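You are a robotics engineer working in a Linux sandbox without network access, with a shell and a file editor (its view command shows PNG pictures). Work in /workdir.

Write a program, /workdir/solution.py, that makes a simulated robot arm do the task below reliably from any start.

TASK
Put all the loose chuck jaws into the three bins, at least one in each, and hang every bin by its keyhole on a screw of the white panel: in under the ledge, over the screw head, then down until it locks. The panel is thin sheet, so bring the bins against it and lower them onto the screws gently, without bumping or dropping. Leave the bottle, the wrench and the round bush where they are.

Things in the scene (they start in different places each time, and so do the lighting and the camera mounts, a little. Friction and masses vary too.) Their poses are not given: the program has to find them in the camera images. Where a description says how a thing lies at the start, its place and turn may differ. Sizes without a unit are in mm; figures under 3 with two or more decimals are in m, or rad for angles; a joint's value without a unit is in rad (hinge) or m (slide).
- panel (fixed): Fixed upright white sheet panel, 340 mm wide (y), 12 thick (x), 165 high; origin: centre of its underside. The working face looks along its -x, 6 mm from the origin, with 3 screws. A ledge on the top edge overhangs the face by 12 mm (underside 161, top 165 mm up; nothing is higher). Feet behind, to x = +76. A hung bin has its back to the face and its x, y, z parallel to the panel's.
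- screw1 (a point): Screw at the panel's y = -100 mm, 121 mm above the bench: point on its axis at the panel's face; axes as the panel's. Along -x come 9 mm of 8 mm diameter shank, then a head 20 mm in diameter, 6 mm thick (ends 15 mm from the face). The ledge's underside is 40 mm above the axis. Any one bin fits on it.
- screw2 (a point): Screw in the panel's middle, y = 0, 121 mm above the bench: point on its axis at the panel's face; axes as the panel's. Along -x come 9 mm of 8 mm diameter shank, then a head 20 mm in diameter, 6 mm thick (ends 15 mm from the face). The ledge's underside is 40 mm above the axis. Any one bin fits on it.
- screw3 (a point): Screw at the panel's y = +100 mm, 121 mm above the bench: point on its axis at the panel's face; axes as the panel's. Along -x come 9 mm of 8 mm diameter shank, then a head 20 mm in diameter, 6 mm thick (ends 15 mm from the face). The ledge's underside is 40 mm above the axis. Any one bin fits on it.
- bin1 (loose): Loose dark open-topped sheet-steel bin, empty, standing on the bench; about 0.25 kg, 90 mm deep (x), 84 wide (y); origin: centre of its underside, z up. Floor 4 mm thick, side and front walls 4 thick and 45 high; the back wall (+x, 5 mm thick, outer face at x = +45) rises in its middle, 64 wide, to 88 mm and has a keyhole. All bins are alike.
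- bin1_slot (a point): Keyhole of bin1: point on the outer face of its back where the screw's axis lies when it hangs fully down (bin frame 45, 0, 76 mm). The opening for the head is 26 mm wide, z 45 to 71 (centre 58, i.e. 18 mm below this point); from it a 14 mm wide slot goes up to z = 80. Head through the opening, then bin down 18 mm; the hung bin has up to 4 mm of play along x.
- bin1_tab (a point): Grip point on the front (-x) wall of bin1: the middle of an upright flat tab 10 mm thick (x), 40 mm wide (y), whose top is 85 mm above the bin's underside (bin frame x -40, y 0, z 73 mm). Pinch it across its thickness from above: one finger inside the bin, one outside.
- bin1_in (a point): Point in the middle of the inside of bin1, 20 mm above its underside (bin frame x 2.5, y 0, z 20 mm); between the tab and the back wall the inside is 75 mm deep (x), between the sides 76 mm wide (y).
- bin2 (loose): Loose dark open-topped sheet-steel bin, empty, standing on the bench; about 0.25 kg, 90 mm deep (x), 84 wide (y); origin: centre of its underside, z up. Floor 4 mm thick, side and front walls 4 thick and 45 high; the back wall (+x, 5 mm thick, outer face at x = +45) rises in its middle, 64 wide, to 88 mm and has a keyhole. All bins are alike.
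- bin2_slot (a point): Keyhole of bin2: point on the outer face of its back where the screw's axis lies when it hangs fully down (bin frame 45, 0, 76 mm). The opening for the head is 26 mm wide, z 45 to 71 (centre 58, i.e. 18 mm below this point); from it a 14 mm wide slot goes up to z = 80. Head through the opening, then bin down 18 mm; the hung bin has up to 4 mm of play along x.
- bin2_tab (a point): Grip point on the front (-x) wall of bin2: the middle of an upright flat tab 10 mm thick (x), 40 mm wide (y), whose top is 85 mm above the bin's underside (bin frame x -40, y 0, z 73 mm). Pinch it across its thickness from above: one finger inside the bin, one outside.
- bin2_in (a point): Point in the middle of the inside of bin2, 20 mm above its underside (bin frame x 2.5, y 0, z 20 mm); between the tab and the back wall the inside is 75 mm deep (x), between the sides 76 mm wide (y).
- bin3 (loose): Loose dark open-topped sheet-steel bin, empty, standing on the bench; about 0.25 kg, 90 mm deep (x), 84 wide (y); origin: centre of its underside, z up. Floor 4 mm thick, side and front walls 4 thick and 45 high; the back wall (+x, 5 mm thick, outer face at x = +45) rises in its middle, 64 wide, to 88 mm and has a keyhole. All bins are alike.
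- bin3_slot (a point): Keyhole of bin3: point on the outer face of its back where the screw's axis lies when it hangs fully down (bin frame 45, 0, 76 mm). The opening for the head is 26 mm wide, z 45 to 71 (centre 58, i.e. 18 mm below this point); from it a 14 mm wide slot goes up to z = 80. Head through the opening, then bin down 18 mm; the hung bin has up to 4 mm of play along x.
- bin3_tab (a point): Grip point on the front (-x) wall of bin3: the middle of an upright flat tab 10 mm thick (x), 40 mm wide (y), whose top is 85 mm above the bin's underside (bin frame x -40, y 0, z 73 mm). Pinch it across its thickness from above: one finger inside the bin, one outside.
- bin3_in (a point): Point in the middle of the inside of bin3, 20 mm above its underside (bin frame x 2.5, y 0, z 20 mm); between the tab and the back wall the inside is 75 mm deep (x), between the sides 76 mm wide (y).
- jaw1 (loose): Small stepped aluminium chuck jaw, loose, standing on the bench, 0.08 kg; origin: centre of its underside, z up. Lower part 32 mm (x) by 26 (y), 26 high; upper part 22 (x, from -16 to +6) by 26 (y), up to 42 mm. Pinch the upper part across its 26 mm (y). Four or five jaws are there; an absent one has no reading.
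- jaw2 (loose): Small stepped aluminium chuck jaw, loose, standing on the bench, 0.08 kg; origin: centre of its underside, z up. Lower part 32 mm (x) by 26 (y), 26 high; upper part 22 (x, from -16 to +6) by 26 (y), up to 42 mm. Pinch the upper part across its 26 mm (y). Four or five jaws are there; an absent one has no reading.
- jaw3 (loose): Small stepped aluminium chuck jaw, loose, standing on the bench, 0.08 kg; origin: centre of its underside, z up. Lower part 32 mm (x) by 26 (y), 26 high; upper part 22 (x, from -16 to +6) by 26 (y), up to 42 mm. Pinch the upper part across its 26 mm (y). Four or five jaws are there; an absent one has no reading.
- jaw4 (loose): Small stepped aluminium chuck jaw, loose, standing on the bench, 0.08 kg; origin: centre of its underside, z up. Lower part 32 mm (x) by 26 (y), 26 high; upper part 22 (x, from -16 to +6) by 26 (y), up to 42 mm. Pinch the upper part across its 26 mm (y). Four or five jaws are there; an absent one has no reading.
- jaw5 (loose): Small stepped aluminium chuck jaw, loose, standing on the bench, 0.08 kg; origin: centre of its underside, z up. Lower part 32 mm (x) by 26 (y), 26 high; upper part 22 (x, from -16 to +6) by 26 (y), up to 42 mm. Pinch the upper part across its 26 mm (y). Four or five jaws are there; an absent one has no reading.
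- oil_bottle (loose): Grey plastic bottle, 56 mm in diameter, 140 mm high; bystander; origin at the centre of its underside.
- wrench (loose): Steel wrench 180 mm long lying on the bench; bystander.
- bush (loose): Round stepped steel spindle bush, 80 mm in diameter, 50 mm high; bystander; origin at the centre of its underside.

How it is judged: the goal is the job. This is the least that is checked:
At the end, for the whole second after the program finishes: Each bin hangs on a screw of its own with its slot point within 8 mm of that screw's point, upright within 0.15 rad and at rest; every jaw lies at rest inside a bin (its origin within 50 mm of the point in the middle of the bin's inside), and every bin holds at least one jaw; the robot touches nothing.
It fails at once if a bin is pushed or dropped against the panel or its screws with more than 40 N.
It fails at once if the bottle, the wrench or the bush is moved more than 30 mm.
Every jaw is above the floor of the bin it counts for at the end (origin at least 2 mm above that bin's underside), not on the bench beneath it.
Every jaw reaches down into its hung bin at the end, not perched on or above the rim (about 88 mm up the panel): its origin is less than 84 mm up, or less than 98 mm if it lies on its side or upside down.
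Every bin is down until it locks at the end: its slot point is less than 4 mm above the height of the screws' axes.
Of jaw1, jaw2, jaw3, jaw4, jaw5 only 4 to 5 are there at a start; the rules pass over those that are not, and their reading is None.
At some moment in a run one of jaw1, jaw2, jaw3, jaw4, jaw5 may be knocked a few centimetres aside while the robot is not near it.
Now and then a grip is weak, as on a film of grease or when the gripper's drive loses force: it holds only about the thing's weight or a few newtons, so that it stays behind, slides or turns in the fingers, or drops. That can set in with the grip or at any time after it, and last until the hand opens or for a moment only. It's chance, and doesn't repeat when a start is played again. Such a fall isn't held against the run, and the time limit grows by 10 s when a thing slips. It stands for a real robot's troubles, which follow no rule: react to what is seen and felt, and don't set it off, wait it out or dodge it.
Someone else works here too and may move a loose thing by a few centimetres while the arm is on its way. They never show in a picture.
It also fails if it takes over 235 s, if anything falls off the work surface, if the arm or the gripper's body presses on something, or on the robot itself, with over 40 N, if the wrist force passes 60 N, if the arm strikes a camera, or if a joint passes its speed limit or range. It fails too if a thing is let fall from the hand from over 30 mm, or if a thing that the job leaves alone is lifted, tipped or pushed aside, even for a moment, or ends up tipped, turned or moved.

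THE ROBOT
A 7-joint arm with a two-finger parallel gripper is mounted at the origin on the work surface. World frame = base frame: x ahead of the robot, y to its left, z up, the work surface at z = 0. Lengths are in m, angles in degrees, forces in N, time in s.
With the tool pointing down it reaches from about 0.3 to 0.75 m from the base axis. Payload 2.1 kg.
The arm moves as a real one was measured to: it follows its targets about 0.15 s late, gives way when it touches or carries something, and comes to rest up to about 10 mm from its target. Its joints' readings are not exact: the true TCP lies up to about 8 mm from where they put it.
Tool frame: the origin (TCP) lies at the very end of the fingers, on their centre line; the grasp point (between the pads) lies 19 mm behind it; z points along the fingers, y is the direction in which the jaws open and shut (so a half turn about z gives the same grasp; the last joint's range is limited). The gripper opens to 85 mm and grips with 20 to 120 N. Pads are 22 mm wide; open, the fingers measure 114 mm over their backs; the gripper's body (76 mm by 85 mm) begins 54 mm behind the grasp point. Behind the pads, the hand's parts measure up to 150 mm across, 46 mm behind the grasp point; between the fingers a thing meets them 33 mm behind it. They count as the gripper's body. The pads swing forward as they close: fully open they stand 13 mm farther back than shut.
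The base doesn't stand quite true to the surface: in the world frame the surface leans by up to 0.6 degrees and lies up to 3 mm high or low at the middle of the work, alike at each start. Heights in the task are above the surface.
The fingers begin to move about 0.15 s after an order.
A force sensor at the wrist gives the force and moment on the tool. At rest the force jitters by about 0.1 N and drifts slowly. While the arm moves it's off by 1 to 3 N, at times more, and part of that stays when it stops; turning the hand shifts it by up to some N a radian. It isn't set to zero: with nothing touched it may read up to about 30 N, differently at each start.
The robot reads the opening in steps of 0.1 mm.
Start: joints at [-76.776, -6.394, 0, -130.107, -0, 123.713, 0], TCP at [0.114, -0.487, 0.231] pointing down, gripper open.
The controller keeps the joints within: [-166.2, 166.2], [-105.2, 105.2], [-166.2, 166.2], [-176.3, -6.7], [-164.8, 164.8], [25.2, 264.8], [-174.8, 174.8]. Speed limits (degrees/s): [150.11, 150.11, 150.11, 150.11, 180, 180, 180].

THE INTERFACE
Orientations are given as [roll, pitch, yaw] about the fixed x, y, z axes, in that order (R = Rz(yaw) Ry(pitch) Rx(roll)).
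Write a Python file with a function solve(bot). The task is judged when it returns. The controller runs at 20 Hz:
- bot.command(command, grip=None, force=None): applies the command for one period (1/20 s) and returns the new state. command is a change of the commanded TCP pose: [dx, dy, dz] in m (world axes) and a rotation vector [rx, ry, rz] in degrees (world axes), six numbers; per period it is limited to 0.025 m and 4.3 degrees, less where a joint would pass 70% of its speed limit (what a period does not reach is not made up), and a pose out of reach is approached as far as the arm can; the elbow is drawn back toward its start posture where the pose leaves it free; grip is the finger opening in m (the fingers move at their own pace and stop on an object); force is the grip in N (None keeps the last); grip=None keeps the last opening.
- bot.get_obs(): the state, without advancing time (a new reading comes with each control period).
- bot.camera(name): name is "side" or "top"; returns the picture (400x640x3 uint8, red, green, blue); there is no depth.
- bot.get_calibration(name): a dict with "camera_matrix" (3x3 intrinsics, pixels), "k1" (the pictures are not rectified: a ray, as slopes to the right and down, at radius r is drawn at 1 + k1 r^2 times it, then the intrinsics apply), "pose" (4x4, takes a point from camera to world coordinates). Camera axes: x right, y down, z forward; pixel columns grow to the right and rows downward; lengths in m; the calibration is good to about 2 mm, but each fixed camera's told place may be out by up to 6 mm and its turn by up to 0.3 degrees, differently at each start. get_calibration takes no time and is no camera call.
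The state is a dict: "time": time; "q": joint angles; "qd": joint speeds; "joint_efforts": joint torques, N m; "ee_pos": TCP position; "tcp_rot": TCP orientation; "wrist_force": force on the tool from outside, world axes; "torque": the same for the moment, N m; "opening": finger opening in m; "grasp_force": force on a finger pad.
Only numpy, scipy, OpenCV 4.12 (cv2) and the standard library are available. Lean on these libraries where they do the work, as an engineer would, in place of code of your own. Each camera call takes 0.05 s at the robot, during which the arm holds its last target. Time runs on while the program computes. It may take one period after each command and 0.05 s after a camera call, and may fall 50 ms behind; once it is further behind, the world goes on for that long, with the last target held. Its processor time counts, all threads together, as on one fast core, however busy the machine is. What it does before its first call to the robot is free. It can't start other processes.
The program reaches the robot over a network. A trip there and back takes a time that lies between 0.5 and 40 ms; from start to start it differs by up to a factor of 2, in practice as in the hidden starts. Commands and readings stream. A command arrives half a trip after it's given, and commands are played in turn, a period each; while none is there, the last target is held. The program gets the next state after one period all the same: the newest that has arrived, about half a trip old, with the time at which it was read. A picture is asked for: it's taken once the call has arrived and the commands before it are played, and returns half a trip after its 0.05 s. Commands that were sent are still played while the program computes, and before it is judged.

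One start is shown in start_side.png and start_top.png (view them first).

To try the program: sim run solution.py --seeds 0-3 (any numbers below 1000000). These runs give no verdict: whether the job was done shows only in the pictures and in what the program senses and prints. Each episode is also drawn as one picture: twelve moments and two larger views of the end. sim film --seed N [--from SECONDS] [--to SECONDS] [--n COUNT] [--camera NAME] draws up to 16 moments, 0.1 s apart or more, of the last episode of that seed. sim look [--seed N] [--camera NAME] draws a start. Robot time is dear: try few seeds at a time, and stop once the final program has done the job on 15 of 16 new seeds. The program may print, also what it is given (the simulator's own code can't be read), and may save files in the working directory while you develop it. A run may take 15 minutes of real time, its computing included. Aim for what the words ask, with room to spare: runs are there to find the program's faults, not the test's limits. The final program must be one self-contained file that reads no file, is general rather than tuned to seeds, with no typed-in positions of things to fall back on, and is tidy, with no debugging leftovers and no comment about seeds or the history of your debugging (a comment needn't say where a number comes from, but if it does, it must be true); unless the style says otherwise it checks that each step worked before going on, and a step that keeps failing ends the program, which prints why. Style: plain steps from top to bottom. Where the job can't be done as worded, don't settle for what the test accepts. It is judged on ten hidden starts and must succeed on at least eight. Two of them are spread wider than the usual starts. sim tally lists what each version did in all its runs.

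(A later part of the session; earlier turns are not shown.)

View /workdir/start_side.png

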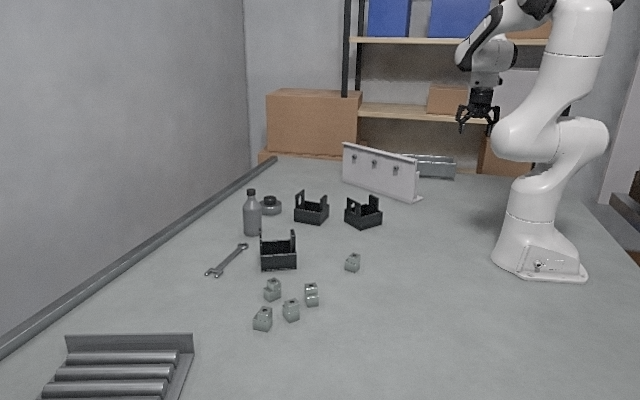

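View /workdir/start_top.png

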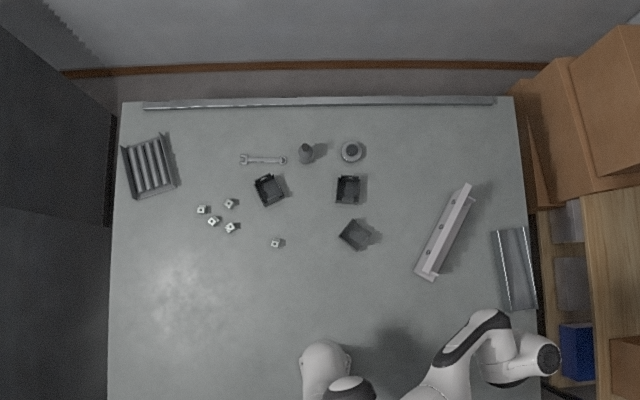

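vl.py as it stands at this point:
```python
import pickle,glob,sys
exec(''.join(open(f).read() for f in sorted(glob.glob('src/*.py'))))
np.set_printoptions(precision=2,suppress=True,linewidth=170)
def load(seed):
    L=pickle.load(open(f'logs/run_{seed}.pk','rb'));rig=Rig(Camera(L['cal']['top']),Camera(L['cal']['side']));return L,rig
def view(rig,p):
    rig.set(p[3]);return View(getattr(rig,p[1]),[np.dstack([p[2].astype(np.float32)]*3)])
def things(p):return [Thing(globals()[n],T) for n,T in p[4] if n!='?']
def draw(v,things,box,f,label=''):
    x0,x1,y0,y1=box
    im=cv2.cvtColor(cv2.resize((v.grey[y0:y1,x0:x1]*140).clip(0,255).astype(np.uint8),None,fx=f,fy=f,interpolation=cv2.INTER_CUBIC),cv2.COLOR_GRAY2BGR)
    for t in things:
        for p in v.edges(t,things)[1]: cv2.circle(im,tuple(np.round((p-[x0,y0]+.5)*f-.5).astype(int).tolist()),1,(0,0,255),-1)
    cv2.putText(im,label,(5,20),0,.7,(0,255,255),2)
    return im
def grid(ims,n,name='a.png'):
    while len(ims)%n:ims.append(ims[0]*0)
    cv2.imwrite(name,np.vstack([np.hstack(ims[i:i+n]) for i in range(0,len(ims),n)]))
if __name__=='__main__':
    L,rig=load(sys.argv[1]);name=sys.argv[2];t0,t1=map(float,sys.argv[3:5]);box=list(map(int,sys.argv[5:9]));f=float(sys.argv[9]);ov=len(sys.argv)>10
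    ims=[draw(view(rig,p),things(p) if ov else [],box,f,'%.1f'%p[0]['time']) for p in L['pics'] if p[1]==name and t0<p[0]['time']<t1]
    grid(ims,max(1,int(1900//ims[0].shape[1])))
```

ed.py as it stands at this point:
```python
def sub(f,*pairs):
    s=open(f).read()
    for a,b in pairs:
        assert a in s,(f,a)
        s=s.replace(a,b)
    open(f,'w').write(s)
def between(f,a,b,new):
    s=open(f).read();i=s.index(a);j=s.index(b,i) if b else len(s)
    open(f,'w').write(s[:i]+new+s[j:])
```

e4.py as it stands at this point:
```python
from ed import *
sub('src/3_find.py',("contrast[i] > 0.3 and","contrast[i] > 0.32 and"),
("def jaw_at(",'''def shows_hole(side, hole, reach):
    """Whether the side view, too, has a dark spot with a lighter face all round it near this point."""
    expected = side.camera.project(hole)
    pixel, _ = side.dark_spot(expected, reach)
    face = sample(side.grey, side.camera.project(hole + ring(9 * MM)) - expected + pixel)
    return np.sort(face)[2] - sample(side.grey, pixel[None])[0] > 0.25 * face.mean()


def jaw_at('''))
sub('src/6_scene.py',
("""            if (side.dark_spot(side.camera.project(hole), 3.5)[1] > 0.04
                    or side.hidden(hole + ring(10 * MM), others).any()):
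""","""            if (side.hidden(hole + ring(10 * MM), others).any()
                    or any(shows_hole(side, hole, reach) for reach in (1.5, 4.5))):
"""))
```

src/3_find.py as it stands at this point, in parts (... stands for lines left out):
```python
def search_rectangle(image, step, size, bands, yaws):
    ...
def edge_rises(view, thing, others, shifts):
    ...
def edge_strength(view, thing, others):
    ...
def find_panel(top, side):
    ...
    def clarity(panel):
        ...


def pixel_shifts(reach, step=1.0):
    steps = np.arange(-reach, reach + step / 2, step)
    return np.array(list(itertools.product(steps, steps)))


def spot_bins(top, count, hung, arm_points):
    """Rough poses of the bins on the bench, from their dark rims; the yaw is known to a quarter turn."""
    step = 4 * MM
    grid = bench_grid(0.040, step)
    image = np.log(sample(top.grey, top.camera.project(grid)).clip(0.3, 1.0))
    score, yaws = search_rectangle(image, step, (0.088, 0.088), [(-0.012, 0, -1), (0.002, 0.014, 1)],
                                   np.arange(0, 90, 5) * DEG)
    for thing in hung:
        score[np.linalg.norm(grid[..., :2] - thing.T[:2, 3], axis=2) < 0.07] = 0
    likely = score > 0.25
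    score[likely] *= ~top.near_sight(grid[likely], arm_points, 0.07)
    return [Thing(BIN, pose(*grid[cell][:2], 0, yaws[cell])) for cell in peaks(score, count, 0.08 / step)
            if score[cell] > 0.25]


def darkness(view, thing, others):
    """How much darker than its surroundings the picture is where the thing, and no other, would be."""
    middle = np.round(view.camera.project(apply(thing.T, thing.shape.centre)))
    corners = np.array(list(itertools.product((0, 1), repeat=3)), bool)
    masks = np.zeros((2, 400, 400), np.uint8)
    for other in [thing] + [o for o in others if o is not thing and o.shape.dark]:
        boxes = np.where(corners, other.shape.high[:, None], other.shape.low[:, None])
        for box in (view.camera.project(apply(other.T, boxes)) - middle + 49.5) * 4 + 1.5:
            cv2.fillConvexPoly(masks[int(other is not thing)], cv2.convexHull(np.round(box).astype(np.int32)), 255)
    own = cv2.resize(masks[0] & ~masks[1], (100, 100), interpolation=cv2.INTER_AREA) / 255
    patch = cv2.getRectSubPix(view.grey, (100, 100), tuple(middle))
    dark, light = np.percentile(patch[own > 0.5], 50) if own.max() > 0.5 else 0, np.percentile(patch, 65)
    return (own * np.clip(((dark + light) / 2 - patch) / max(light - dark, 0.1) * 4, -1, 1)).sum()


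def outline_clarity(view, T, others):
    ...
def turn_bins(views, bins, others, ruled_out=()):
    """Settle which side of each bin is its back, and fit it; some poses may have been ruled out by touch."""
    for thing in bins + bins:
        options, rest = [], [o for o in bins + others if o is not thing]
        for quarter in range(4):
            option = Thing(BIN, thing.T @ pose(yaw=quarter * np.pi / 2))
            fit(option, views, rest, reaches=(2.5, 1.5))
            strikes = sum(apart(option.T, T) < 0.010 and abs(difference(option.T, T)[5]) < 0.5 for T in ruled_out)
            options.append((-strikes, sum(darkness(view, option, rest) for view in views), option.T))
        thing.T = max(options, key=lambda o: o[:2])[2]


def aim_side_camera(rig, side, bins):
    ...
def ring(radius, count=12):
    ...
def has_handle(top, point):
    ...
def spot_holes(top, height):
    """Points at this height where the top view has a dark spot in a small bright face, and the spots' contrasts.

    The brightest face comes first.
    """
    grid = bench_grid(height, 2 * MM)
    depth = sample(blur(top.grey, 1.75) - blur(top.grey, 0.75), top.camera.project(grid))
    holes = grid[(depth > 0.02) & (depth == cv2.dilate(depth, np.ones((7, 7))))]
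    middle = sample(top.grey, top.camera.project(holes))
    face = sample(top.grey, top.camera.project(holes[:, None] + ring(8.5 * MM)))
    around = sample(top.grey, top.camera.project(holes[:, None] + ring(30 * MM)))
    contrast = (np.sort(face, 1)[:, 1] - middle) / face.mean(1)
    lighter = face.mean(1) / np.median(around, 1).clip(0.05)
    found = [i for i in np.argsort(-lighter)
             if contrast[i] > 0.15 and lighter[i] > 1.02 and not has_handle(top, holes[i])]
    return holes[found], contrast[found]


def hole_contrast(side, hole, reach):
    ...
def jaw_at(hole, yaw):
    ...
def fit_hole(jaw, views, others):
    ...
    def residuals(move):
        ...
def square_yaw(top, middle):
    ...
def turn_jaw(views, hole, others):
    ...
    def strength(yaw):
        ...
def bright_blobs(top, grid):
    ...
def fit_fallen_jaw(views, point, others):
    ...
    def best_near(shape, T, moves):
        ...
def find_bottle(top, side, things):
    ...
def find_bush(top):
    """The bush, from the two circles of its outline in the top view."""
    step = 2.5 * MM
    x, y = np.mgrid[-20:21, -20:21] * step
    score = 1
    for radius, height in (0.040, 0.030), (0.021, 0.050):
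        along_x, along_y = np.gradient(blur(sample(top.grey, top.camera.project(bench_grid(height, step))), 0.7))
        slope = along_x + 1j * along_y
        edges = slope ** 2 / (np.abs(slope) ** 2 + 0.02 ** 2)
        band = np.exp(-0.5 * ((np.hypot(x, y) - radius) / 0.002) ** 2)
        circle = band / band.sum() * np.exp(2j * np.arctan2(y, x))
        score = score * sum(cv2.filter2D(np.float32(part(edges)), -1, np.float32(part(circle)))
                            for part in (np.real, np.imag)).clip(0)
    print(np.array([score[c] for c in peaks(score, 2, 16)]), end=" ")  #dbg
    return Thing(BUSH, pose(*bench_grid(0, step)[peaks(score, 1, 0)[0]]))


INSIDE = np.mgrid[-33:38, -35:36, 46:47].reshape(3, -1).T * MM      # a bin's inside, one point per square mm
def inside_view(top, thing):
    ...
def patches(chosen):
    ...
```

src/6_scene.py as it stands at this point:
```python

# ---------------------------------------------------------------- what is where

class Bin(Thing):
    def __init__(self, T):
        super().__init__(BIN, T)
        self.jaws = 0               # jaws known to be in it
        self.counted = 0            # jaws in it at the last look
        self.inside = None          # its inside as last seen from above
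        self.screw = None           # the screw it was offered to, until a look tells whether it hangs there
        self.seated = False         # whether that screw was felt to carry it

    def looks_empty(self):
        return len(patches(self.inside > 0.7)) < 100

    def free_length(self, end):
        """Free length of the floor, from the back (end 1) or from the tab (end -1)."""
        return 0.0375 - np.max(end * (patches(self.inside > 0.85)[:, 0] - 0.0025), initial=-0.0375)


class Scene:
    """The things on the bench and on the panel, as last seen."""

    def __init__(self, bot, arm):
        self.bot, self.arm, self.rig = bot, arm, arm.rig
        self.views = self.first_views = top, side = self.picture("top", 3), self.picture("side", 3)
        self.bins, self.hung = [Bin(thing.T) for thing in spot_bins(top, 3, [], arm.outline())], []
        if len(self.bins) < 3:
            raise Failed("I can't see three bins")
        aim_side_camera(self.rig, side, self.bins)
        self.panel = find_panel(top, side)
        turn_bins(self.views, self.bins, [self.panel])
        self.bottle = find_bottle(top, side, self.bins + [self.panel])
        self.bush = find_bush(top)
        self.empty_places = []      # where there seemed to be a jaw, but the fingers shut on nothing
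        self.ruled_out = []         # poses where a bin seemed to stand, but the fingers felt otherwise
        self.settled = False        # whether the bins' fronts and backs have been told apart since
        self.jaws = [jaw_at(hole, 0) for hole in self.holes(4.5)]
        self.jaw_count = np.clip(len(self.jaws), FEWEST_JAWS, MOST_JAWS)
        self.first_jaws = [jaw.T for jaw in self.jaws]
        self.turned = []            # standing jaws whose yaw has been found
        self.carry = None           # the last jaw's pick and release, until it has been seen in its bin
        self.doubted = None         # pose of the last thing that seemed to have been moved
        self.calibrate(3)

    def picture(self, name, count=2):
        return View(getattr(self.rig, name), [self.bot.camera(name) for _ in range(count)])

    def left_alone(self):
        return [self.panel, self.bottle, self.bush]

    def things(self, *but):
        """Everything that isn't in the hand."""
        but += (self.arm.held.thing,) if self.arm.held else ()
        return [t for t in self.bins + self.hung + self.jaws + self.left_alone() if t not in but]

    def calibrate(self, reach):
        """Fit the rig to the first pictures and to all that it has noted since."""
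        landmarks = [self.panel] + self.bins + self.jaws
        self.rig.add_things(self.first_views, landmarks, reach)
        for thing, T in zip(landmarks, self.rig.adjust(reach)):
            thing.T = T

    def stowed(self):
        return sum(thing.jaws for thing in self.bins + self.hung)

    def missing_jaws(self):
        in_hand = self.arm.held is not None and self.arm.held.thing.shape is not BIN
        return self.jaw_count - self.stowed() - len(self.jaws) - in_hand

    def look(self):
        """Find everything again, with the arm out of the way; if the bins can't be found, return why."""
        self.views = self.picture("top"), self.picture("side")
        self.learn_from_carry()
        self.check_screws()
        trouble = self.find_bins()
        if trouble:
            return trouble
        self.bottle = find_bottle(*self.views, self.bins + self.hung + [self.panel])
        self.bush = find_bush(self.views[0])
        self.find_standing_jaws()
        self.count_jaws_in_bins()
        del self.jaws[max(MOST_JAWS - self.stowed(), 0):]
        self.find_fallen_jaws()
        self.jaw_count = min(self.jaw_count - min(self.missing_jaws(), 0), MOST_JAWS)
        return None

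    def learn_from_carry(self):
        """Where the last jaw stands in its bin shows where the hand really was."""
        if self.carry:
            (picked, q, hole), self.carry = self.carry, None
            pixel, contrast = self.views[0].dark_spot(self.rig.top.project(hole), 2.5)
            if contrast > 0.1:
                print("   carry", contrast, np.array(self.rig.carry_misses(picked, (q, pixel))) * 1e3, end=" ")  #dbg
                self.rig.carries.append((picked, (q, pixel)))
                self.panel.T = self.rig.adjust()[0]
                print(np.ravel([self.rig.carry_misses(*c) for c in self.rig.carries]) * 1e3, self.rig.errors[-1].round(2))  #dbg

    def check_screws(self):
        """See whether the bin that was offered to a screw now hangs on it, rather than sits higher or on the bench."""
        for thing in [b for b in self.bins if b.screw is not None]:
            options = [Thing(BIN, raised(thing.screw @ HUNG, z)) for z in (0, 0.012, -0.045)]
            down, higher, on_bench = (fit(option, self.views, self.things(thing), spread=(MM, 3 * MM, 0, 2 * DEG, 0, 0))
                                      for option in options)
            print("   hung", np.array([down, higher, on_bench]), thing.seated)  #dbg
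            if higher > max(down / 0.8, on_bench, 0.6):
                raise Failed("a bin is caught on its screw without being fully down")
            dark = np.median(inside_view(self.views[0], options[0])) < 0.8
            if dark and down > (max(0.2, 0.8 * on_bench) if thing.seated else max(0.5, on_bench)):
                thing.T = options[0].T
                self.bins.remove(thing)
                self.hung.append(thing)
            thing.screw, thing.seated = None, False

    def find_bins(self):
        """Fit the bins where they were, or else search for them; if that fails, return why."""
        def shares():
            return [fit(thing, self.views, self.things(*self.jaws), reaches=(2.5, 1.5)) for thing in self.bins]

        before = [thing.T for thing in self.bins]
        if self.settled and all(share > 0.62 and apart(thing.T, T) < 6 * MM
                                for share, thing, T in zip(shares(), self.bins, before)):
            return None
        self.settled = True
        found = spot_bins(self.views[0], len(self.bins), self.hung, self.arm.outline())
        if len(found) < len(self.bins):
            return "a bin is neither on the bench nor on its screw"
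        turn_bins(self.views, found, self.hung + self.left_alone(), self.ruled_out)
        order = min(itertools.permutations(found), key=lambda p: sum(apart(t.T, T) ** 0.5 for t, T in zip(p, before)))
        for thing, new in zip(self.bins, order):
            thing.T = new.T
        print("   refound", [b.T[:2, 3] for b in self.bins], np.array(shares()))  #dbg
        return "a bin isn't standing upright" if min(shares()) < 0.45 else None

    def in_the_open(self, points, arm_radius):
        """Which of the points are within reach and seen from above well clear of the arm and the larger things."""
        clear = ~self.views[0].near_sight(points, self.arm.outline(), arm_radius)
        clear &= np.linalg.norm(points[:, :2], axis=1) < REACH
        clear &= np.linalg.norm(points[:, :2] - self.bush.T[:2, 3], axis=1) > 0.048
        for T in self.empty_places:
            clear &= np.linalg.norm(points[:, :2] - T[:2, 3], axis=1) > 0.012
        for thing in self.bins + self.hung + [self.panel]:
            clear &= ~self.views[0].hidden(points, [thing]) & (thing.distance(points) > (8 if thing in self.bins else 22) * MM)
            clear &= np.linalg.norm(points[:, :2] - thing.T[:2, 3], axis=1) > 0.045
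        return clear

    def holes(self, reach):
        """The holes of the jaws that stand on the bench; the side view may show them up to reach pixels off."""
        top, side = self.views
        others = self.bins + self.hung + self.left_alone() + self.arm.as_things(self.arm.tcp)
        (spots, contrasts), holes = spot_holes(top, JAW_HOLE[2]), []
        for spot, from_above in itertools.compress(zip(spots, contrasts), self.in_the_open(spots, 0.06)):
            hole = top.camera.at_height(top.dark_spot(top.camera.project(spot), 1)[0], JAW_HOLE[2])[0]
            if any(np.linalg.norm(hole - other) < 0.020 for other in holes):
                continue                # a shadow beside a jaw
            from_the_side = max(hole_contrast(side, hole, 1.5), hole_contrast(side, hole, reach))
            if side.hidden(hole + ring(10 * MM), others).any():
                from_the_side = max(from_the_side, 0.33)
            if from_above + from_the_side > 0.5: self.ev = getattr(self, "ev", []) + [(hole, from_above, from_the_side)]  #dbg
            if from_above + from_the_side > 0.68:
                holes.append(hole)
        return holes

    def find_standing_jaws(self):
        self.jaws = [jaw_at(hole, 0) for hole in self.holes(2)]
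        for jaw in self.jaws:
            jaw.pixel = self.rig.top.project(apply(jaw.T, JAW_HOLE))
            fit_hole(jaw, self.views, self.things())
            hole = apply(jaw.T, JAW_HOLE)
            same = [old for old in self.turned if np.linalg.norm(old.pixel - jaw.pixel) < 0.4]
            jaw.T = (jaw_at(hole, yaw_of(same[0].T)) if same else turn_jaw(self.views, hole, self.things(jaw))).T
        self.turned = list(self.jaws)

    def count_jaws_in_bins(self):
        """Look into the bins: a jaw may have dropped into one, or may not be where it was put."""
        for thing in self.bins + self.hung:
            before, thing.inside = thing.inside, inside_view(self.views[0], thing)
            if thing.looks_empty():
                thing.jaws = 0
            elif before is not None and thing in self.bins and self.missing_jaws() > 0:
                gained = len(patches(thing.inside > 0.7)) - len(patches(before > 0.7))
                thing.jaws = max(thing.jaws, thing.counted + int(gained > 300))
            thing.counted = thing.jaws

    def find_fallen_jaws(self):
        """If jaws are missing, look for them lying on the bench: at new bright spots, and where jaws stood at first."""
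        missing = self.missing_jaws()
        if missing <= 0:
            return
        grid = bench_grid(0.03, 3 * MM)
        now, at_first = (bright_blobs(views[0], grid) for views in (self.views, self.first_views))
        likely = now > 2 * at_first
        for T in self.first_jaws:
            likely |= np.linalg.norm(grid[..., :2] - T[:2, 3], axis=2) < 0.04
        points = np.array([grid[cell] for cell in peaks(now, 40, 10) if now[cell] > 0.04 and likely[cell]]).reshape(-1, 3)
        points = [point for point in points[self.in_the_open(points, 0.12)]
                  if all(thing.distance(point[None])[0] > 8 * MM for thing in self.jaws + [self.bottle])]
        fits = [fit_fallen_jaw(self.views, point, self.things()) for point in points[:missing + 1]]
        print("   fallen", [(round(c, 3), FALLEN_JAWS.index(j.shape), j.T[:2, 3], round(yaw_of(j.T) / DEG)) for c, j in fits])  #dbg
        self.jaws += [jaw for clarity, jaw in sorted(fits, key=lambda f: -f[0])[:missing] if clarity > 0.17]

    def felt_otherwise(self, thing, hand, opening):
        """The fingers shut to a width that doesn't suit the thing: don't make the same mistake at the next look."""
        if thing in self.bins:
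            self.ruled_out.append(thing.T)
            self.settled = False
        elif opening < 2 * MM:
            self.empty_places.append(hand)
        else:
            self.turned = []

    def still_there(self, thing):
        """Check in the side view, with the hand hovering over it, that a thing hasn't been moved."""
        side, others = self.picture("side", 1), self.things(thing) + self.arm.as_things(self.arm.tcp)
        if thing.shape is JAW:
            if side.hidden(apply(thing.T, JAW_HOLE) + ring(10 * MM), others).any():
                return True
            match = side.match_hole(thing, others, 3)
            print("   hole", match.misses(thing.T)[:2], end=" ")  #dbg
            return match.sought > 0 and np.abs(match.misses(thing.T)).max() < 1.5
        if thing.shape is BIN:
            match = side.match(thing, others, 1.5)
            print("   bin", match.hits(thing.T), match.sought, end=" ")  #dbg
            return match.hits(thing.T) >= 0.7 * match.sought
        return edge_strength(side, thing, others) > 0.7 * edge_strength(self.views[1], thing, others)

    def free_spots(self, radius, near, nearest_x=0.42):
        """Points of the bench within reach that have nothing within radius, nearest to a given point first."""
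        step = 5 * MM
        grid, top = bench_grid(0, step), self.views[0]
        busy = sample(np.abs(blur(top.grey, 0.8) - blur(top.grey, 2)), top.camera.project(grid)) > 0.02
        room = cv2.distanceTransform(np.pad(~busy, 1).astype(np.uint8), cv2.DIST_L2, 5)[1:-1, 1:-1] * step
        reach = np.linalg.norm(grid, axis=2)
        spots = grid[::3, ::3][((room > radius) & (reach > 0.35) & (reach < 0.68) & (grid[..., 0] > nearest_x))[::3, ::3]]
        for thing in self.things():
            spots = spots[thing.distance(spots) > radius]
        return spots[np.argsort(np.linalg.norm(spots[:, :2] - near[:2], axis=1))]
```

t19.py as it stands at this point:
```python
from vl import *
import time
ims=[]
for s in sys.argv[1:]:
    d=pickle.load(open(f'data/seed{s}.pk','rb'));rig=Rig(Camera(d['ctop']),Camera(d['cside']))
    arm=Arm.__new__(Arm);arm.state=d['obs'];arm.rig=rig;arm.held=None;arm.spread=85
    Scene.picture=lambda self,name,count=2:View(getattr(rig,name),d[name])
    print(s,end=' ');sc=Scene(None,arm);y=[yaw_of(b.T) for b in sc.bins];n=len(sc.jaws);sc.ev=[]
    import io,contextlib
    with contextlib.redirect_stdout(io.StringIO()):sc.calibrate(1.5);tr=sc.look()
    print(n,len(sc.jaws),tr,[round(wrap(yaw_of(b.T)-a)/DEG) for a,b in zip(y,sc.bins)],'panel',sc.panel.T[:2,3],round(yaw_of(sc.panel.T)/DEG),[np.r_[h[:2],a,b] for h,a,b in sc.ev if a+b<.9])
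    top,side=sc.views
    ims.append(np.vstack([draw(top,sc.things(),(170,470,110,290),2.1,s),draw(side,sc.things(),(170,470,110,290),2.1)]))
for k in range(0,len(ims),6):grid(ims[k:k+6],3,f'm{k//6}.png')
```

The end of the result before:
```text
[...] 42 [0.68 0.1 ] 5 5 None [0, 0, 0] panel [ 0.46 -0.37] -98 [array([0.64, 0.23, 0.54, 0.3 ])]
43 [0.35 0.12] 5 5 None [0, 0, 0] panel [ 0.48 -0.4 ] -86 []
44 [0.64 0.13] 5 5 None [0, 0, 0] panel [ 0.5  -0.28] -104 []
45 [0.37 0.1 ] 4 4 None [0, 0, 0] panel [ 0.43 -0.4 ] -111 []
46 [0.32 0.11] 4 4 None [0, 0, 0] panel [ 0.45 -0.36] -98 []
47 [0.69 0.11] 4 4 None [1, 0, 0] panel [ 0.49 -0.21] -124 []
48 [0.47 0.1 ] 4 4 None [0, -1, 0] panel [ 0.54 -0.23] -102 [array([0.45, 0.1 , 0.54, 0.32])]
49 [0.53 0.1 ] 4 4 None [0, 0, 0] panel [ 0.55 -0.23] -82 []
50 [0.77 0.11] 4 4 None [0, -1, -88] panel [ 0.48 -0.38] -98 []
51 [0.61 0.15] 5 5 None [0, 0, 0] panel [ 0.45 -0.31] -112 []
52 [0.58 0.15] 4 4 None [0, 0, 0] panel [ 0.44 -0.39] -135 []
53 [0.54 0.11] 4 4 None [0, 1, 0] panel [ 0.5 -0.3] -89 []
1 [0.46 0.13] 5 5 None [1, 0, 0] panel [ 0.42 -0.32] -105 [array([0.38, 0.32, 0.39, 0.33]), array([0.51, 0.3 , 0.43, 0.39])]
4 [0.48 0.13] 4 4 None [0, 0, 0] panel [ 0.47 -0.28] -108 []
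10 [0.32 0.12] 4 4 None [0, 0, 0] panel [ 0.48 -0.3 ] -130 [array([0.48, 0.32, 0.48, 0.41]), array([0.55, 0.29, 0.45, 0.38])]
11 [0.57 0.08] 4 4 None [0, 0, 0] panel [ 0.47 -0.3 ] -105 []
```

```bash
cd /workdir; export OMP_NUM_THREADS=1; python t19.py 34 36 37 41 50 1
```

View /workdir/m0.png

```text
34 [0.6  0.08] 3 3 None [0, 0, 0] panel [ 0.51 -0.26] -112 [array([0.56, 0.39, 0.45, 0.18])]
36 [0.71 0.12] 4 4 None [91, 0, 0] panel [ 0.51 -0.24] -76 []
37 [0.12 0.12] 5 5 None [0, 0, 0] panel [ 0.6  -0.21] -66 []
41 [0.77 0.11] 4 4 a bin isn't standing upright [0, 0, 92] panel [ 0.55 -0.2 ] -86 []
50 [0.77 0.11] 4 4 None [0, -1, -88] panel [ 0.48 -0.38] -98 []
1 [0.46 0.13] 5 5 None [1, 0, 0] panel [ 0.42 -0.32] -105 [array([0.38, 0.32, 0.39, 0.33]), array([0.51, 0.3 , 0.43, 0.39])]
```

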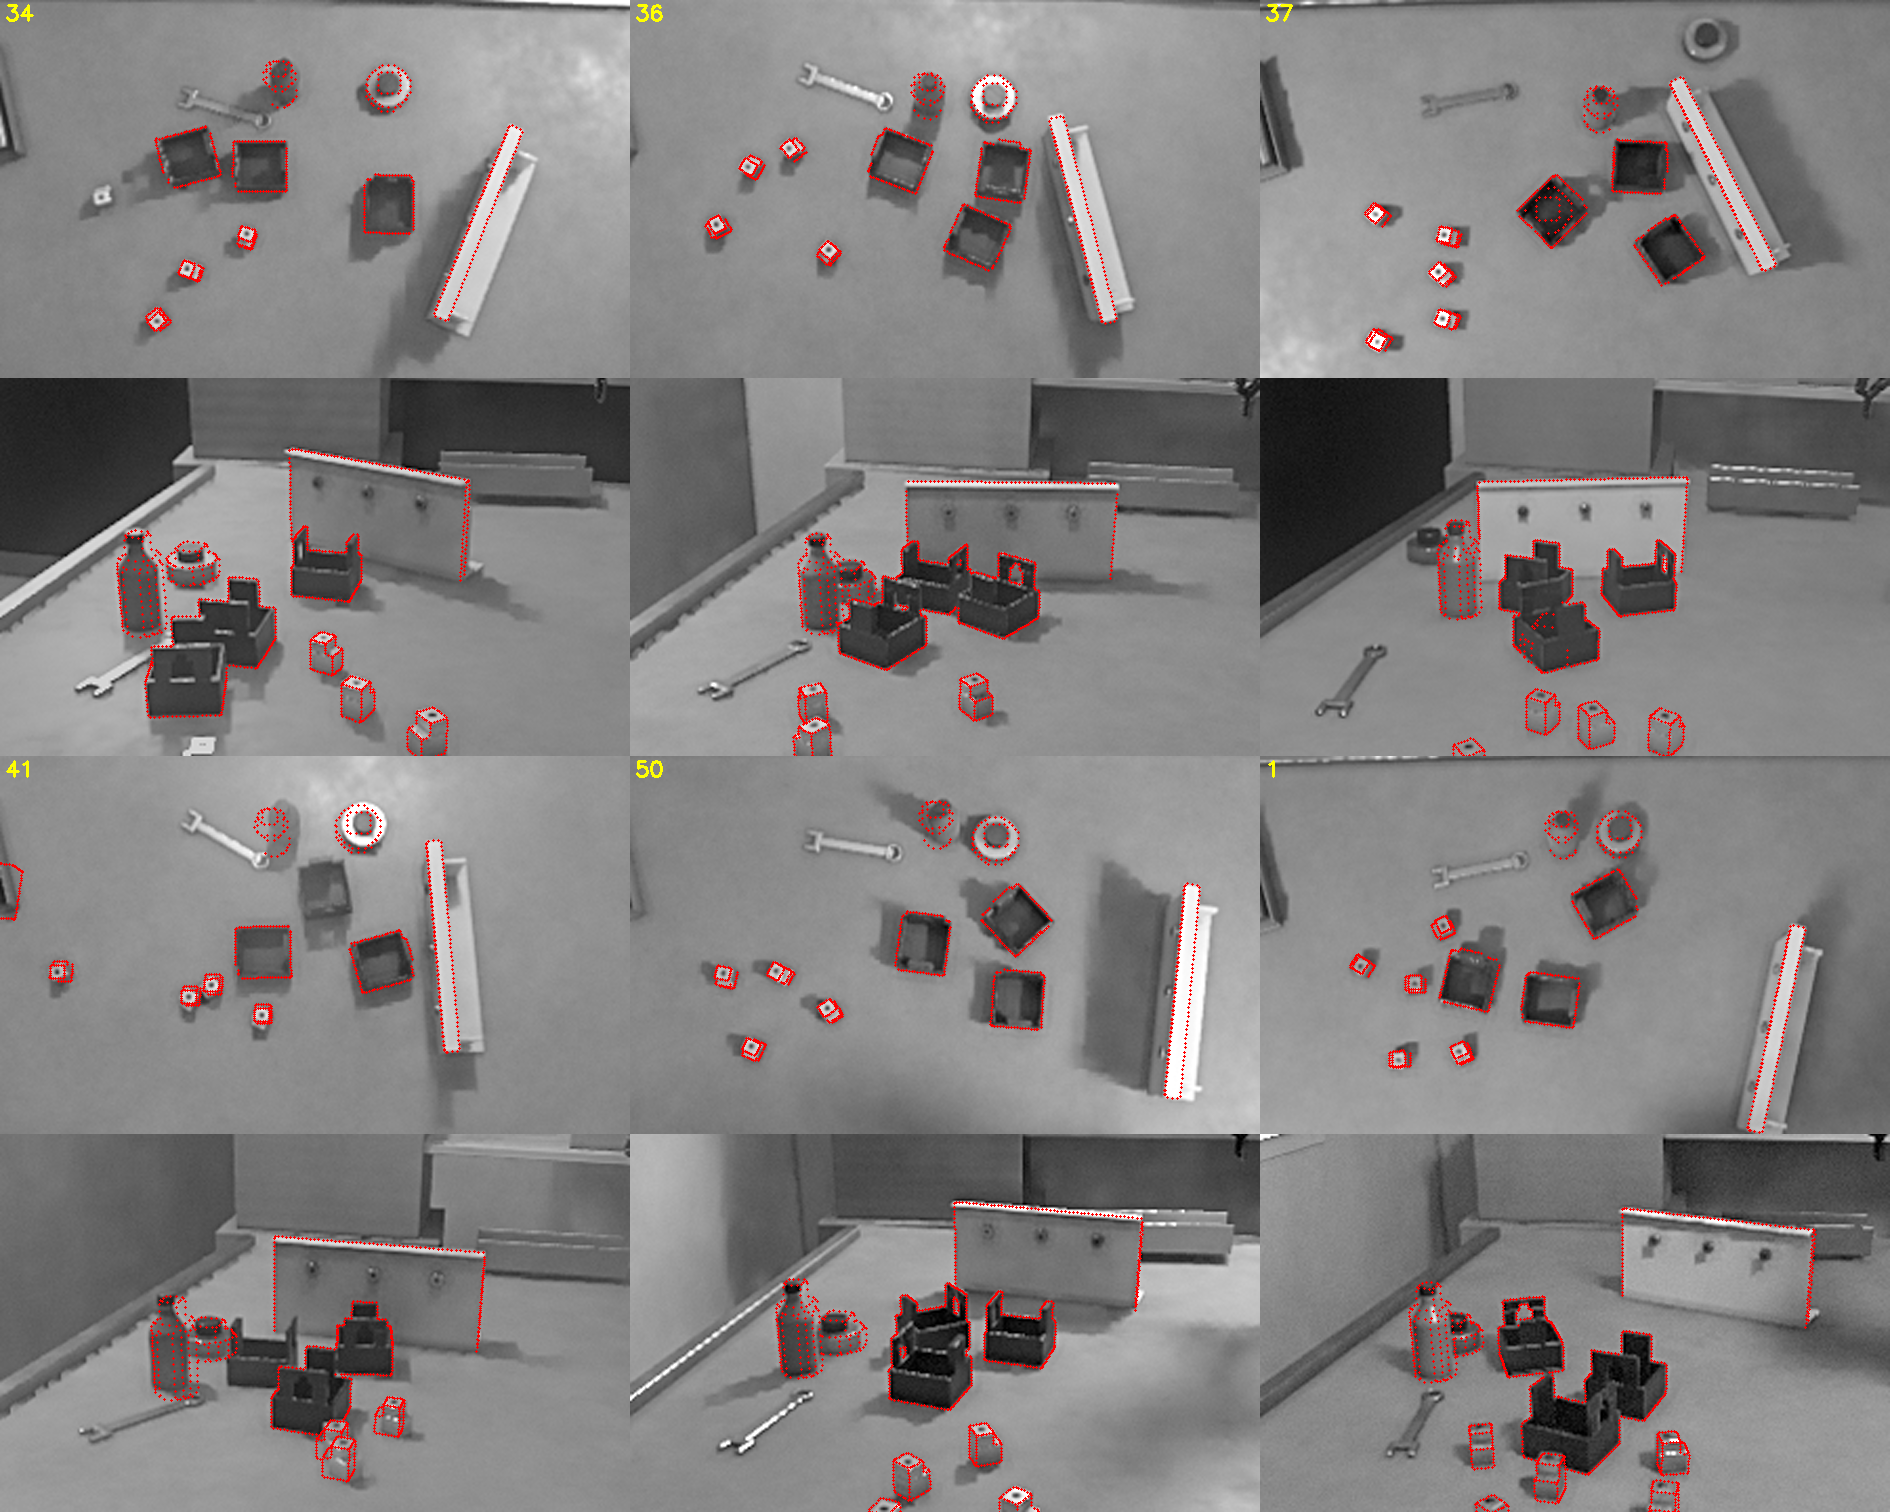

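```bash
cd /workdir; export OMP_NUM_THREADS=1; cat > t20.py <<'E'
from vl import *
for s in sys.argv[1:]:
    d=pickle.load(open(f'data/seed{s}.pk','rb'));rig=Rig(Camera(d['ctop']),Camera(d['cside']))
    arm=Arm.__new__(Arm);arm.state=d['obs'];arm.rig=rig
    top,side=View(rig.top,d['top']),View(rig.side,d['side'])
    step = 4 * MM
    grid = bench_grid(0.040, step)
    image = np.log(sample(top.grey, top.camera.project(grid)).clip(0.3, 1.3))
    score, yaws = search_rectangle(image, step, (0.088, 0.088), [(-0.012, 0, -1), (0.002, 0.014, 1)],np.arange(0, 90, 5) * DEG)
    likely = score > 0.1
    score[likely] *= ~top.near_sight(grid[likely], arm.outline(), 0.07)
    out=[]
    for c in peaks(score,5,20):
        b=Thing(BIN,pose(*grid[c][:2],0,yaws[c]));sh=fit(b,[top],reaches=(2.5,1.5))
        dk=np.median(sample(side.grey,side.camera.project(grid[c]-[0,0,.015]+ring(.025))))
        out.append('r%.2f s%.2f f%.2f d%.2f'%(np.hypot(*grid[c][:2]),score[c],sh,dk))
    print(s,*out,sep=' | ')
E
python t20.py $(seq 30 53) $(seq 0 11)
```

```text
30 | r0.46 s0.69 f0.53 d0.25 | r0.69 s0.61 f0.70 d0.23 | r0.60 s0.57 f0.89 d0.26 | r0.72 s0.31 f0.24 d0.65 | r0.89 s0.27 f0.16 d0.57
31 | r0.53 s0.63 f0.93 d0.22 | r0.67 s0.54 f0.59 d0.24 | r0.67 s0.54 f0.82 d0.28 | r0.89 s0.27 f0.29 d0.52 | r0.93 s0.24 f0.17 d0.81
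32 | r0.68 s0.67 f0.48 d0.43 | r0.55 s0.64 f0.72 d0.41 | r0.55 s0.57 f0.71 d0.39 | r0.99 s0.32 f0.16 d0.73 | r0.88 s0.31 f0.23 d0.65
33 | r0.51 s0.64 f0.84 d0.49 | r0.47 s0.61 f0.90 d0.41 | r0.64 s0.61 f0.92 d0.44 | r0.89 s0.32 f0.30 d0.55 | r1.01 s0.26 f0.17 d0.56
34 | r0.63 s0.53 f0.73 d0.38 | r0.67 s0.47 f0.44 d0.42 | r0.57 s0.44 f0.92 d0.48 | r0.89 s0.32 f0.23 d0.54 | r0.70 s0.24 f0.39 d0.72
35 | r0.68 s0.46 f0.64 d0.36 | r0.55 s0.45 f0.66 d0.20 | r0.68 s0.40 f0.53 d0.28 | r0.89 s0.19 f0.22 d0.54 | r0.77 s0.17 f0.32 d0.66
36 | r0.62 s0.55 f0.86 d0.38 | r0.61 s0.54 f0.68 d0.36 | r0.49 s0.47 f0.80 d0.40 | r0.89 s0.36 f0.28 d0.83 | r0.91 s0.27 f0.18 d0.90
37 | r0.64 s0.73 f0.97 d0.43 | r0.56 s0.70 f0.50 d0.45 | r0.50 s0.66 f0.87 d0.44 | r0.89 s0.36 f0.52 d0.73 | r1.01 s0.31 f0.29 d0.64
38 | r0.60 s0.70 f0.55 d0.30 | r0.67 s0.54 f0.66 d0.17 | r0.49 s0.46 f0.46 d0.20 | r0.89 s0.30 f0.27 d0.49 | r0.93 s0.25 f0.17 d0.83
39 | r0.48 s0.63 f0.45 d0.43 | r0.64 s0.63 f0.74 d0.47 | r0.61 s0.52 f0.75 d0.40 | r0.75 s0.38 f0.13 d0.80 | r0.89 s0.36 f0.21 d0.60
40 | r0.53 s0.64 f0.68 d0.32 | r0.45 s0.63 f0.84 d0.33 | r0.65 s0.60 f0.46 d0.27 | r0.90 s0.31 f0.24 d0.66 | r0.97 s0.21 f0.18 d0.78
41 | r0.54 s0.57 f0.44 d0.36 | r0.56 s0.39 f0.58 d0.40 | r0.88 s0.37 f0.26 d0.66 | r0.66 s0.37 f0.77 d0.45 | r0.95 s0.22 f0.19 d0.55
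42 | r0.57 s0.55 f0.73 d0.25 | r0.46 s0.55 f0.43 d0.29 | r0.58 s0.52 f0.45 d0.23 | r0.89 s0.36 f0.29 d0.83 | r0.93 s0.26 f0.17 d0.88
43 | r0.61 s0.73 f0.68 d0.36 | r0.54 s0.66 f0.82 d0.32 | r0.56 s0.64 f0.77 d0.27 | r0.89 s0.31 f0.32 d0.57 | r1.00 s0.25 f0.12 d0.52
44 | r0.56 s0.76 f0.51 d0.40 | r0.60 s0.74 f0.69 d0.45 | r0.52 s0.64 f0.69 d0.45 | r0.89 s0.34 f0.36 d0.88 | r1.00 s0.29 f0.28 d0.70
45 | r0.62 s0.65 f0.75 d0.18 | r0.54 s0.65 f0.75 d0.42 | r0.63 s0.63 f0.96 d0.18 | r0.91 s0.29 f0.30 d0.63 | r1.00 s0.23 f0.30 d0.69
46 | r0.62 s0.69 f0.64 d0.58 | r0.51 s0.65 f0.73 d0.47 | r0.54 s0.52 f0.57 d0.39 | r0.90 s0.31 f0.27 d0.74 | r0.96 s0.23 f0.19 d0.63
47 | r0.67 s0.77 f0.66 d0.21 | r0.72 s0.64 f0.44 d0.39 | r0.60 s0.51 f0.47 d0.36 | r0.88 s0.26 f0.16 d0.54 | r0.80 s0.26 f0.28 d0.40
48 | r0.56 s0.69 f0.42 d0.41 | r0.53 s0.59 f0.62 d0.38 | r0.66 s0.54 f0.80 d0.26 | r0.89 s0.41 f0.52 d0.78 | r0.98 s0.28 f0.26 d1.04
49 | r0.68 s0.62 f0.73 d0.47 | r0.53 s0.60 f0.36 d0.49 | r0.48 s0.53 f0.47 d0.46 | r0.89 s0.32 f0.21 d0.82 | r0.98 s0.24 f0.39 d1.02
50 | r0.49 s0.67 f0.63 d0.20 | r0.63 s0.63 f0.46 d0.18 | r0.57 s0.58 f0.67 d0.20 | r0.77 s0.31 f0.40 d0.79 | r0.89 s0.28 f0.22 d0.56
51 | r0.45 s0.67 f0.66 d0.30 | r0.70 s0.64 f0.87 d0.27 | r0.70 s0.52 f0.72 d0.28 | r0.89 s0.31 f0.28 d0.68 | r0.86 s0.27 f0.45 d0.81
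52 | r0.54 s0.70 f0.89 d0.27 | r0.47 s0.70 f0.40 d0.38 | r0.69 s0.66 f0.55 d0.28 | r0.69 s0.32 f0.34 d0.77 | r0.90 s0.31 f0.22 d0.79
53 | r0.61 s0.61 f0.87 d0.25 | r0.49 s0.60 f0.33 d0.19 | r0.57 s0.52 f0.48 d0.26 | r0.89 s0.34 f0.27 d0.66 | r0.69 s0.29 f0.35 d0.71
0 | r0.69 s0.75 f0.42 d0.21 | r0.52 s0.63 f0.48 d0.36 | r0.57 s0.60 f0.77 d0.22 | r0.90 s0.35 f0.47 d0.63 | r1.01 s0.29 f0.24 d0.62
1 | r0.56 s0.60 f0.58 d0.20 | r0.49 s0.54 f0.53 d0.23 | r0.65 s0.53 f0.60 d0.29 | r0.88 s0.25 f0.17 d0.59 | r0.98 s0.22 f0.35 d0.48
2 | r0.52 s0.77 f0.90 d0.32 | r0.66 s0.76 f0.61 d0.18 | r0.46 s0.73 f0.42 d0.33 | r0.89 s0.38 f0.23 d0.67 | r1.01 s0.32 f0.43 d0.73
3 | r0.46 s0.74 f0.57 d0.32 | r0.67 s0.68 f0.66 d0.35 | r0.63 s0.66 f0.81 d0.30 | r0.89 s0.48 f0.26 d0.54 | r0.98 s0.32 f0.40 d0.57
4 | r0.63 s0.69 f0.58 d0.31 | r0.56 s0.67 f0.67 d0.39 | r0.58 s0.60 f0.92 d0.31 | r0.89 s0.30 f0.24 d0.50 | r0.92 s0.19 f0.17 d1.05
5 | r0.57 s0.77 f0.64 d0.32 | r0.54 s0.72 f0.91 d0.20 | r0.64 s0.53 f0.69 d0.14 | r0.89 s0.40 f0.36 d0.66 | r1.00 s0.26 f0.35 d0.64
6 | r0.65 s0.58 f0.94 d0.31 | r0.57 s0.55 f0.94 d0.25 | r0.70 s0.51 f0.66 d0.38 | r0.89 s0.26 f0.31 d0.69 | r0.92 s0.19 f0.16 d0.86
7 | r0.45 s0.78 f0.61 d0.40 | r0.57 s0.74 f0.64 d0.29 | r0.58 s0.67 f0.86 d0.39 | r0.89 s0.38 f0.19 d0.46 | r0.92 s0.26 f0.15 d0.85
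8 | r0.66 s0.69 f0.50 d0.45 | r0.46 s0.69 f0.84 d0.41 | r0.50 s0.66 f0.69 d0.44 | r0.77 s0.33 f0.54 d0.87 | r0.73 s0.29 f0.04 d0.83
9 | r0.51 s0.67 f0.68 d0.31 | r0.54 s0.66 f0.95 d0.32 | r0.65 s0.62 f0.60 d0.28 | r0.89 s0.35 f0.33 d0.74 | r1.01 s0.25 f0.27 d0.70
10 | r0.57 s0.67 f0.60 d0.56 | r0.69 s0.63 f0.67 d0.49 | r0.49 s0.51 f0.72 d0.40 | r0.89 s0.28 f0.30 d0.59 | r0.86 s0.22 f0.29 d0.80
11 | r0.50 s0.72 f0.90 d0.51 | r0.54 s0.60 f0.92 d0.43 | r0.64 s0.58 f0.70 d0.46 | r0.88 s0.28 f0.22 d0.80 | r0.91 s0.24 f0.15 d0.64
```

```bash
cd /workdir; export OMP_NUM_THREADS=1; cat > e7.py <<'E'
from ed import *
between('src/3_find.py',"def spot_bins","def darkness",'''def spot_bins(views, count, hung, arm_points):
    """Rough poses of the bins on the bench, from their dark rims and walls; the yaw is known to a quarter turn."""
    (top, side), step = views, 4 * MM
    grid = bench_grid(0.040, step)
    image = np.log(sample(top.grey, top.camera.project(grid)).clip(0.3, 1.3))
    score, yaws = search_rectangle(image, step, (0.088, 0.088), [(-0.012, 0, -1), (0.002, 0.014, 1)],
                                   np.arange(0, 90, 5) * DEG)
    walls = sample(blur(side.grey, 4), side.camera.project(bench_grid(0.025, step)))
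    score *= (1.3 - walls).clip(0.3, 0.9) * (np.linalg.norm(grid, axis=2) < REACH)
    for thing in hung:
        score[np.linalg.norm(grid[..., :2] - thing.T[:2, 3], axis=2) < 0.07] = 0
    likely = score > 0.15
    score[likely] *= ~top.near_sight(grid[likely], arm_points, 0.07)
    print(np.array([score[c] for c in peaks(score, count + 1, 20)]), end=" ")  #dbg
    return [Thing(BIN, pose(*grid[cell][:2], 0, yaws[cell])) for cell in peaks(score, count, 0.08 / step)
            if score[cell] > 0.15]


''')
sub('src/3_find.py',
('''    """The bush, from the two circles of its outline in the top view."""''','''    """The bush, from the two circles of its outline in the top view; None if it isn't in the work area."""'''),
("""    print(np.array([score[c] for c in peaks(score, 2, 16)]), end=" ")  #dbg
    return Thing(BUSH, pose(*bench_grid(0, step)[peaks(score, 1, 0)[0]]))
""","""    return Thing(BUSH, pose(*bench_grid(0, step)[peaks(score, 1, 0)[0]])) if score.max() > 0.2 else None
"""),
("""a small bright face, and the spots' contrasts.

    The brightest face comes first.
""","""a small bright face, and how strongly it says so.

    The brightest face comes first.
"""),
("return holes[found], contrast[found]","return holes[found], (contrast + (lighter - 1.1).clip(0, 0.2))[found]"),
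("        thing.T = max(options, key=lambda o: o[:2])[2]\n","        thing.T = max(options, key=lambda o: o[:2])[2]\n        thing.margin = np.diff(sorted(o[1] for o in options))[-1]  #dbg\n"))
sub('src/6_scene.py',
("spot_bins(top, 3,","spot_bins(self.views, 3,"),("spot_bins(self.views[0], len","spot_bins(self.views, len"),
("return [self.panel, self.bottle, self.bush]","return [thing for thing in (self.panel, self.bottle, self.bush) if thing]"),
("""        clear &= np.linalg.norm(points[:, :2] - self.bush.T[:2, 3], axis=1) > 0.048
""","""        if self.bush:
            clear &= np.linalg.norm(points[:, :2] - self.bush.T[:2, 3], axis=1) > 0.048
"""),
("""        self.calibrate(3)

    def picture""","""        self.calibrate(3)
        turn_bins(self.views, self.bins, self.left_alone())

    def picture"""),
("""print("   refound", [b.T[:2, 3] for b in self.bins], np.array(shares()))  #dbg""","""print("   refound", [b.T[:2, 3] for b in self.bins], np.array(shares()), np.round([b.margin for b in order]))  #dbg"""),
("from_above + from_the_side > 0.68","from_above + from_the_side > 0.72"),
)
E
python e7.py; sed -i 's/with contextlib.redirect_stdout(io.StringIO()):sc.calibrate(1.5);tr=sc.look()/sc.calibrate(1.5);tr=sc.look()/' t19.py; (seq 30 53; seq 0 11) | xargs -P4 -n9 python t19.py | sed 's/refound.*\])\]//' | paste - - | cut -c1-230
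```

```text
30 [0.63 0.55 0.52 0.19] [0.64 0.54 0.52 0.19]     [0.83 0.85 0.96] [115. 153.  45.]	4 4 None [0, 0, 0] panel [ 0.41 -0.34] -121 []
31 [0.57 0.49 0.48 0.07] [0.56 0.49 0.48 0.08]     [0.92 0.82 0.87] [ 25. 124.  56.]	5 5 None [0, 0, 0] panel [ 0.45 -0.34] -99 []
32 [0.59 0.57 0.51 0.14] [0.59 0.58 0.51 0.13]     [0.91 0.79 0.8 ] [100.  24.  37.]	5 5 None [0, 0, 0] panel [ 0.4  -0.41] -142 []
33 [0.55 0.53 0.51 0.1 ] [0.53 0.52 0.51 0.09]     [0.88 0.95 0.96] [ 32. 136.   8.]	5 5 None [0, 0, 0] panel [ 0.4  -0.36] -125 []
34 [0.45 0.37 0.36 0.15] [0.45 0.37 0.36 0.14]     [0.86 0.69 0.88] [188. 134.  19.]	4 4 None [0, 0, 0] panel [ 0.51 -0.26] -112 [array([0.56, 0.39, 0.7 , 0.18])]
35 [0.42 0.4  0.36 0.11] [0.41 0.41 0.36 0.12]     [0.96 0.8  0.85] [124.  54. 102.]	4 4 None [0, 0, 0] panel [ 0.59 -0.21] -90 []
36 [0.49 0.49 0.42 0.13] [0.49 0.48 0.43 0.13]     [0.92 0.91 0.8 ] [22. 55. 71.]	4 4 None [0, 0, 0] panel [ 0.51 -0.24] -76 []
37 [0.63 0.6  0.56 0.11] [0.63 0.6  0.56 0.11]     [1.   0.82 0.95] [139.  43.  32.]	5 5 None [0, 0, 0] panel [ 0.6  -0.21] -66 []
38 [0.63 0.49 0.41 0.18] [0.64 0.48 0.41 0.17]     [0.8  0.73 0.78] [50. 23. 64.]	5 5 None [0, 0, 0] panel [ 0.51 -0.23] -114 []
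3 [0.66 0.61 0.6  0.2 ] [0.67 0.62 0.59 0.2 ]     [0.99 0.76 0.93] [118. 131.  36.]	5 5 None [0, 0, 0] panel [ 0.44 -0.33] -88 []
4 [0.62 0.6  0.54 0.1 ] [0.62 0.61 0.54 0.11]     [0.93 0.96 0.97] [141. 120.  85.]	4 4 None [0, 0, 0] panel [ 0.47 -0.28] -108 []
5 [0.7  0.64 0.48 0.13] [0.69 0.66 0.47 0.13]     [0.84 0.97 0.79] [ 61. 127.  11.]	4 4 None [0, 0, 0] panel [ 0.52 -0.19] -74 []
6 [0.52 0.49 0.46 0.12] [0.51 0.48 0.45 0.12]     [0.97 0.97 0.93] [ 87. 108. 177.]	4 4 None [0, 0, 0] panel [ 0.51 -0.23] -92 []
7 [0.7  0.66 0.6  0.16] [0.71 0.66 0.61 0.16]     [0.85 0.98 0.91] [187. 103.  69.]	5 5 None [0, 0, 0] panel [ 0.58 -0.18] -77 []
8 [0.61 0.59 0.56 0.16] [0.62 0.59 0.57 0.16]     [0.85 0.92 0.84] [ 86. 119.  14.]	5 5 None [0, 0, 0] panel [ 0.42 -0.37] -115 []
9 [0.6  0.59 0.56 0.11] [0.61 0.59 0.55 0.13]     [0.77 0.97 0.99] [ 49.  78. 104.]	5 5 None [0, 0, 0] panel [ 0.53 -0.25] -85 []
10 [0.52 0.47 0.45 0.12] [0.52 0.46 0.43 0.12]     [0.97 0.94 0.87] [115. 150.  60.]	4 4 None [0, 0, 0] panel [ 0.48 -0.3 ] -130 []
11 [0.59 0.52 0.49 0.09] [0.6  0.53 0.49 0.09]     [0.89 0.88 0.97] [68. 16. 64.]	4 4 None [0, 0, 0] panel [ 0.47 -0.3 ] -105 []
48 [0.62 0.53 0.48 0.13] [0.62 0.54 0.48 0.13]     [0.81 0.95 0.88] [167. 117.  37.]	4 4 None [0, -1, 0] panel [ 0.54 -0.23] -102 []
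49 [0.52 0.48 0.44 0.14] [0.52 0.48 0.44 0.15]     [0.93 0.87 0.77] [131. 120. 103.]	4 4 None [0, 0, 0] panel [ 0.55 -0.23] -82 []
50 [0.61 0.57 0.52 0.17] [0.61 0.56 0.52 0.18]     [0.82 0.71 0.94] [14. 46. 16.]	4 4 None [0, 0, 0] panel [ 0.48 -0.38] -98 []
51 [0.6  0.58 0.47 0.12] [0.6  0.57 0.47 0.12]     [0.76 0.95 0.89] [151. 119. 145.]	5 5 None [0, 0, 0] panel [ 0.45 -0.31] -112 []
52 [0.63 0.63 0.59 0.2 ] [0.63 0.62 0.59 0.19]     [0.91 0.8  0.85] [ 57.  96. 107.]	4 4 None [0, 0, 0] panel [ 0.44 -0.39] -135 []
53 [0.55 0.54 0.47 0.18] [0.55 0.54 0.47 0.23]     [0.91 0.74 0.71] [26. 47. 26.]	4 4 None [0, 0, 0] panel [ 0.5 -0.3] -89 []
0 [0.68 0.57 0.54 0.14] [0.68 0.57 0.54 0.14]     [0.97 0.89 0.84] [209. 151.  67.]	4 4 None [0, 0, 0] panel [ 0.41 -0.36] -125 []
1 [0.54 0.48 0.48 0.1 ] [0.53 0.48 0.48 0.12]     [0.66 0.78 0.88] [ 75. 174. 104.]	5 5 None [0, 0, 0] panel [ 0.42 -0.32] -105 [array([0.51, 0.3 , 0.49, 0.39])]
2 [0.69 0.69 0.66 0.1 ] [0.7  0.68 0.66 0.11]     [0.95 0.93 0.84] [122. 154.  41.]	   fallen []
5 4 None [0, 0, 0] panel [ 0.44 -0.39] -121 []	39 [0.54 0.51 0.41 0.21] [0.54 0.51 0.4  0.21]     [0.84 0.85 0.75] [89. 67. 39.]
5 5 None [0, 0, 0] panel [ 0.42 -0.33] -106 []	40 [0.57 0.56 0.54 0.11] [0.57 0.56 0.54 0.12]     [0.93 0.96 0.88] [ 65. 121.  89.]
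5 5 None [0, 0, 0] panel [ 0.41 -0.39] -101 []	41 [0.51 0.35 0.32 0.1 ] [0.51 0.35 0.32 0.11]     [0.89 0.79 0.92] [ 92. 126.  38.]
4 4 None [0, 0, 0] panel [ 0.55 -0.2 ] -86 []	42 [0.5  0.5  0.46 0.16] [0.5  0.49 0.46 0.16]     [0.83 0.79 0.91] [ 67. 131.  77.]
5 5 None [0, 0, 0] panel [ 0.46 -0.37] -98 []	43 [0.66 0.6  0.58 0.13] [0.66 0.59 0.58 0.11]     [0.96 0.87 0.91] [184.  17.  98.]
5 5 None [0, 0, 0] panel [ 0.48 -0.4 ] -86 []	44 [0.67 0.63 0.55 0.14] [0.67 0.64 0.56 0.14]     [0.94 0.91 0.85] [122. 212.  14.]
5 5 None [0, 0, 0] panel [ 0.5  -0.28] -104 []	45 [0.59 0.59 0.57 0.11] [0.59 0.57 0.56 0.11]     [0.87 0.85 0.99] [ 28. 134.  23.]
4 4 None [0, 0, 0] panel [ 0.43 -0.4 ] -111 []	46 [0.55 0.52 0.44 0.09] [0.55 0.51 0.44 0.09]     [0.92 0.94 0.83] [153.  16. 131.]
4 4 None [0, 0, 0] panel [ 0.45 -0.36] -98 []	47 [0.69 0.58 0.46 0.18] [0.69 0.57 0.46 0.16]     [0.92 0.87 0.77] [119. 174.   8.]
4 4 None [0, 0, 0] panel [ 0.49 -0.21] -124 []
```

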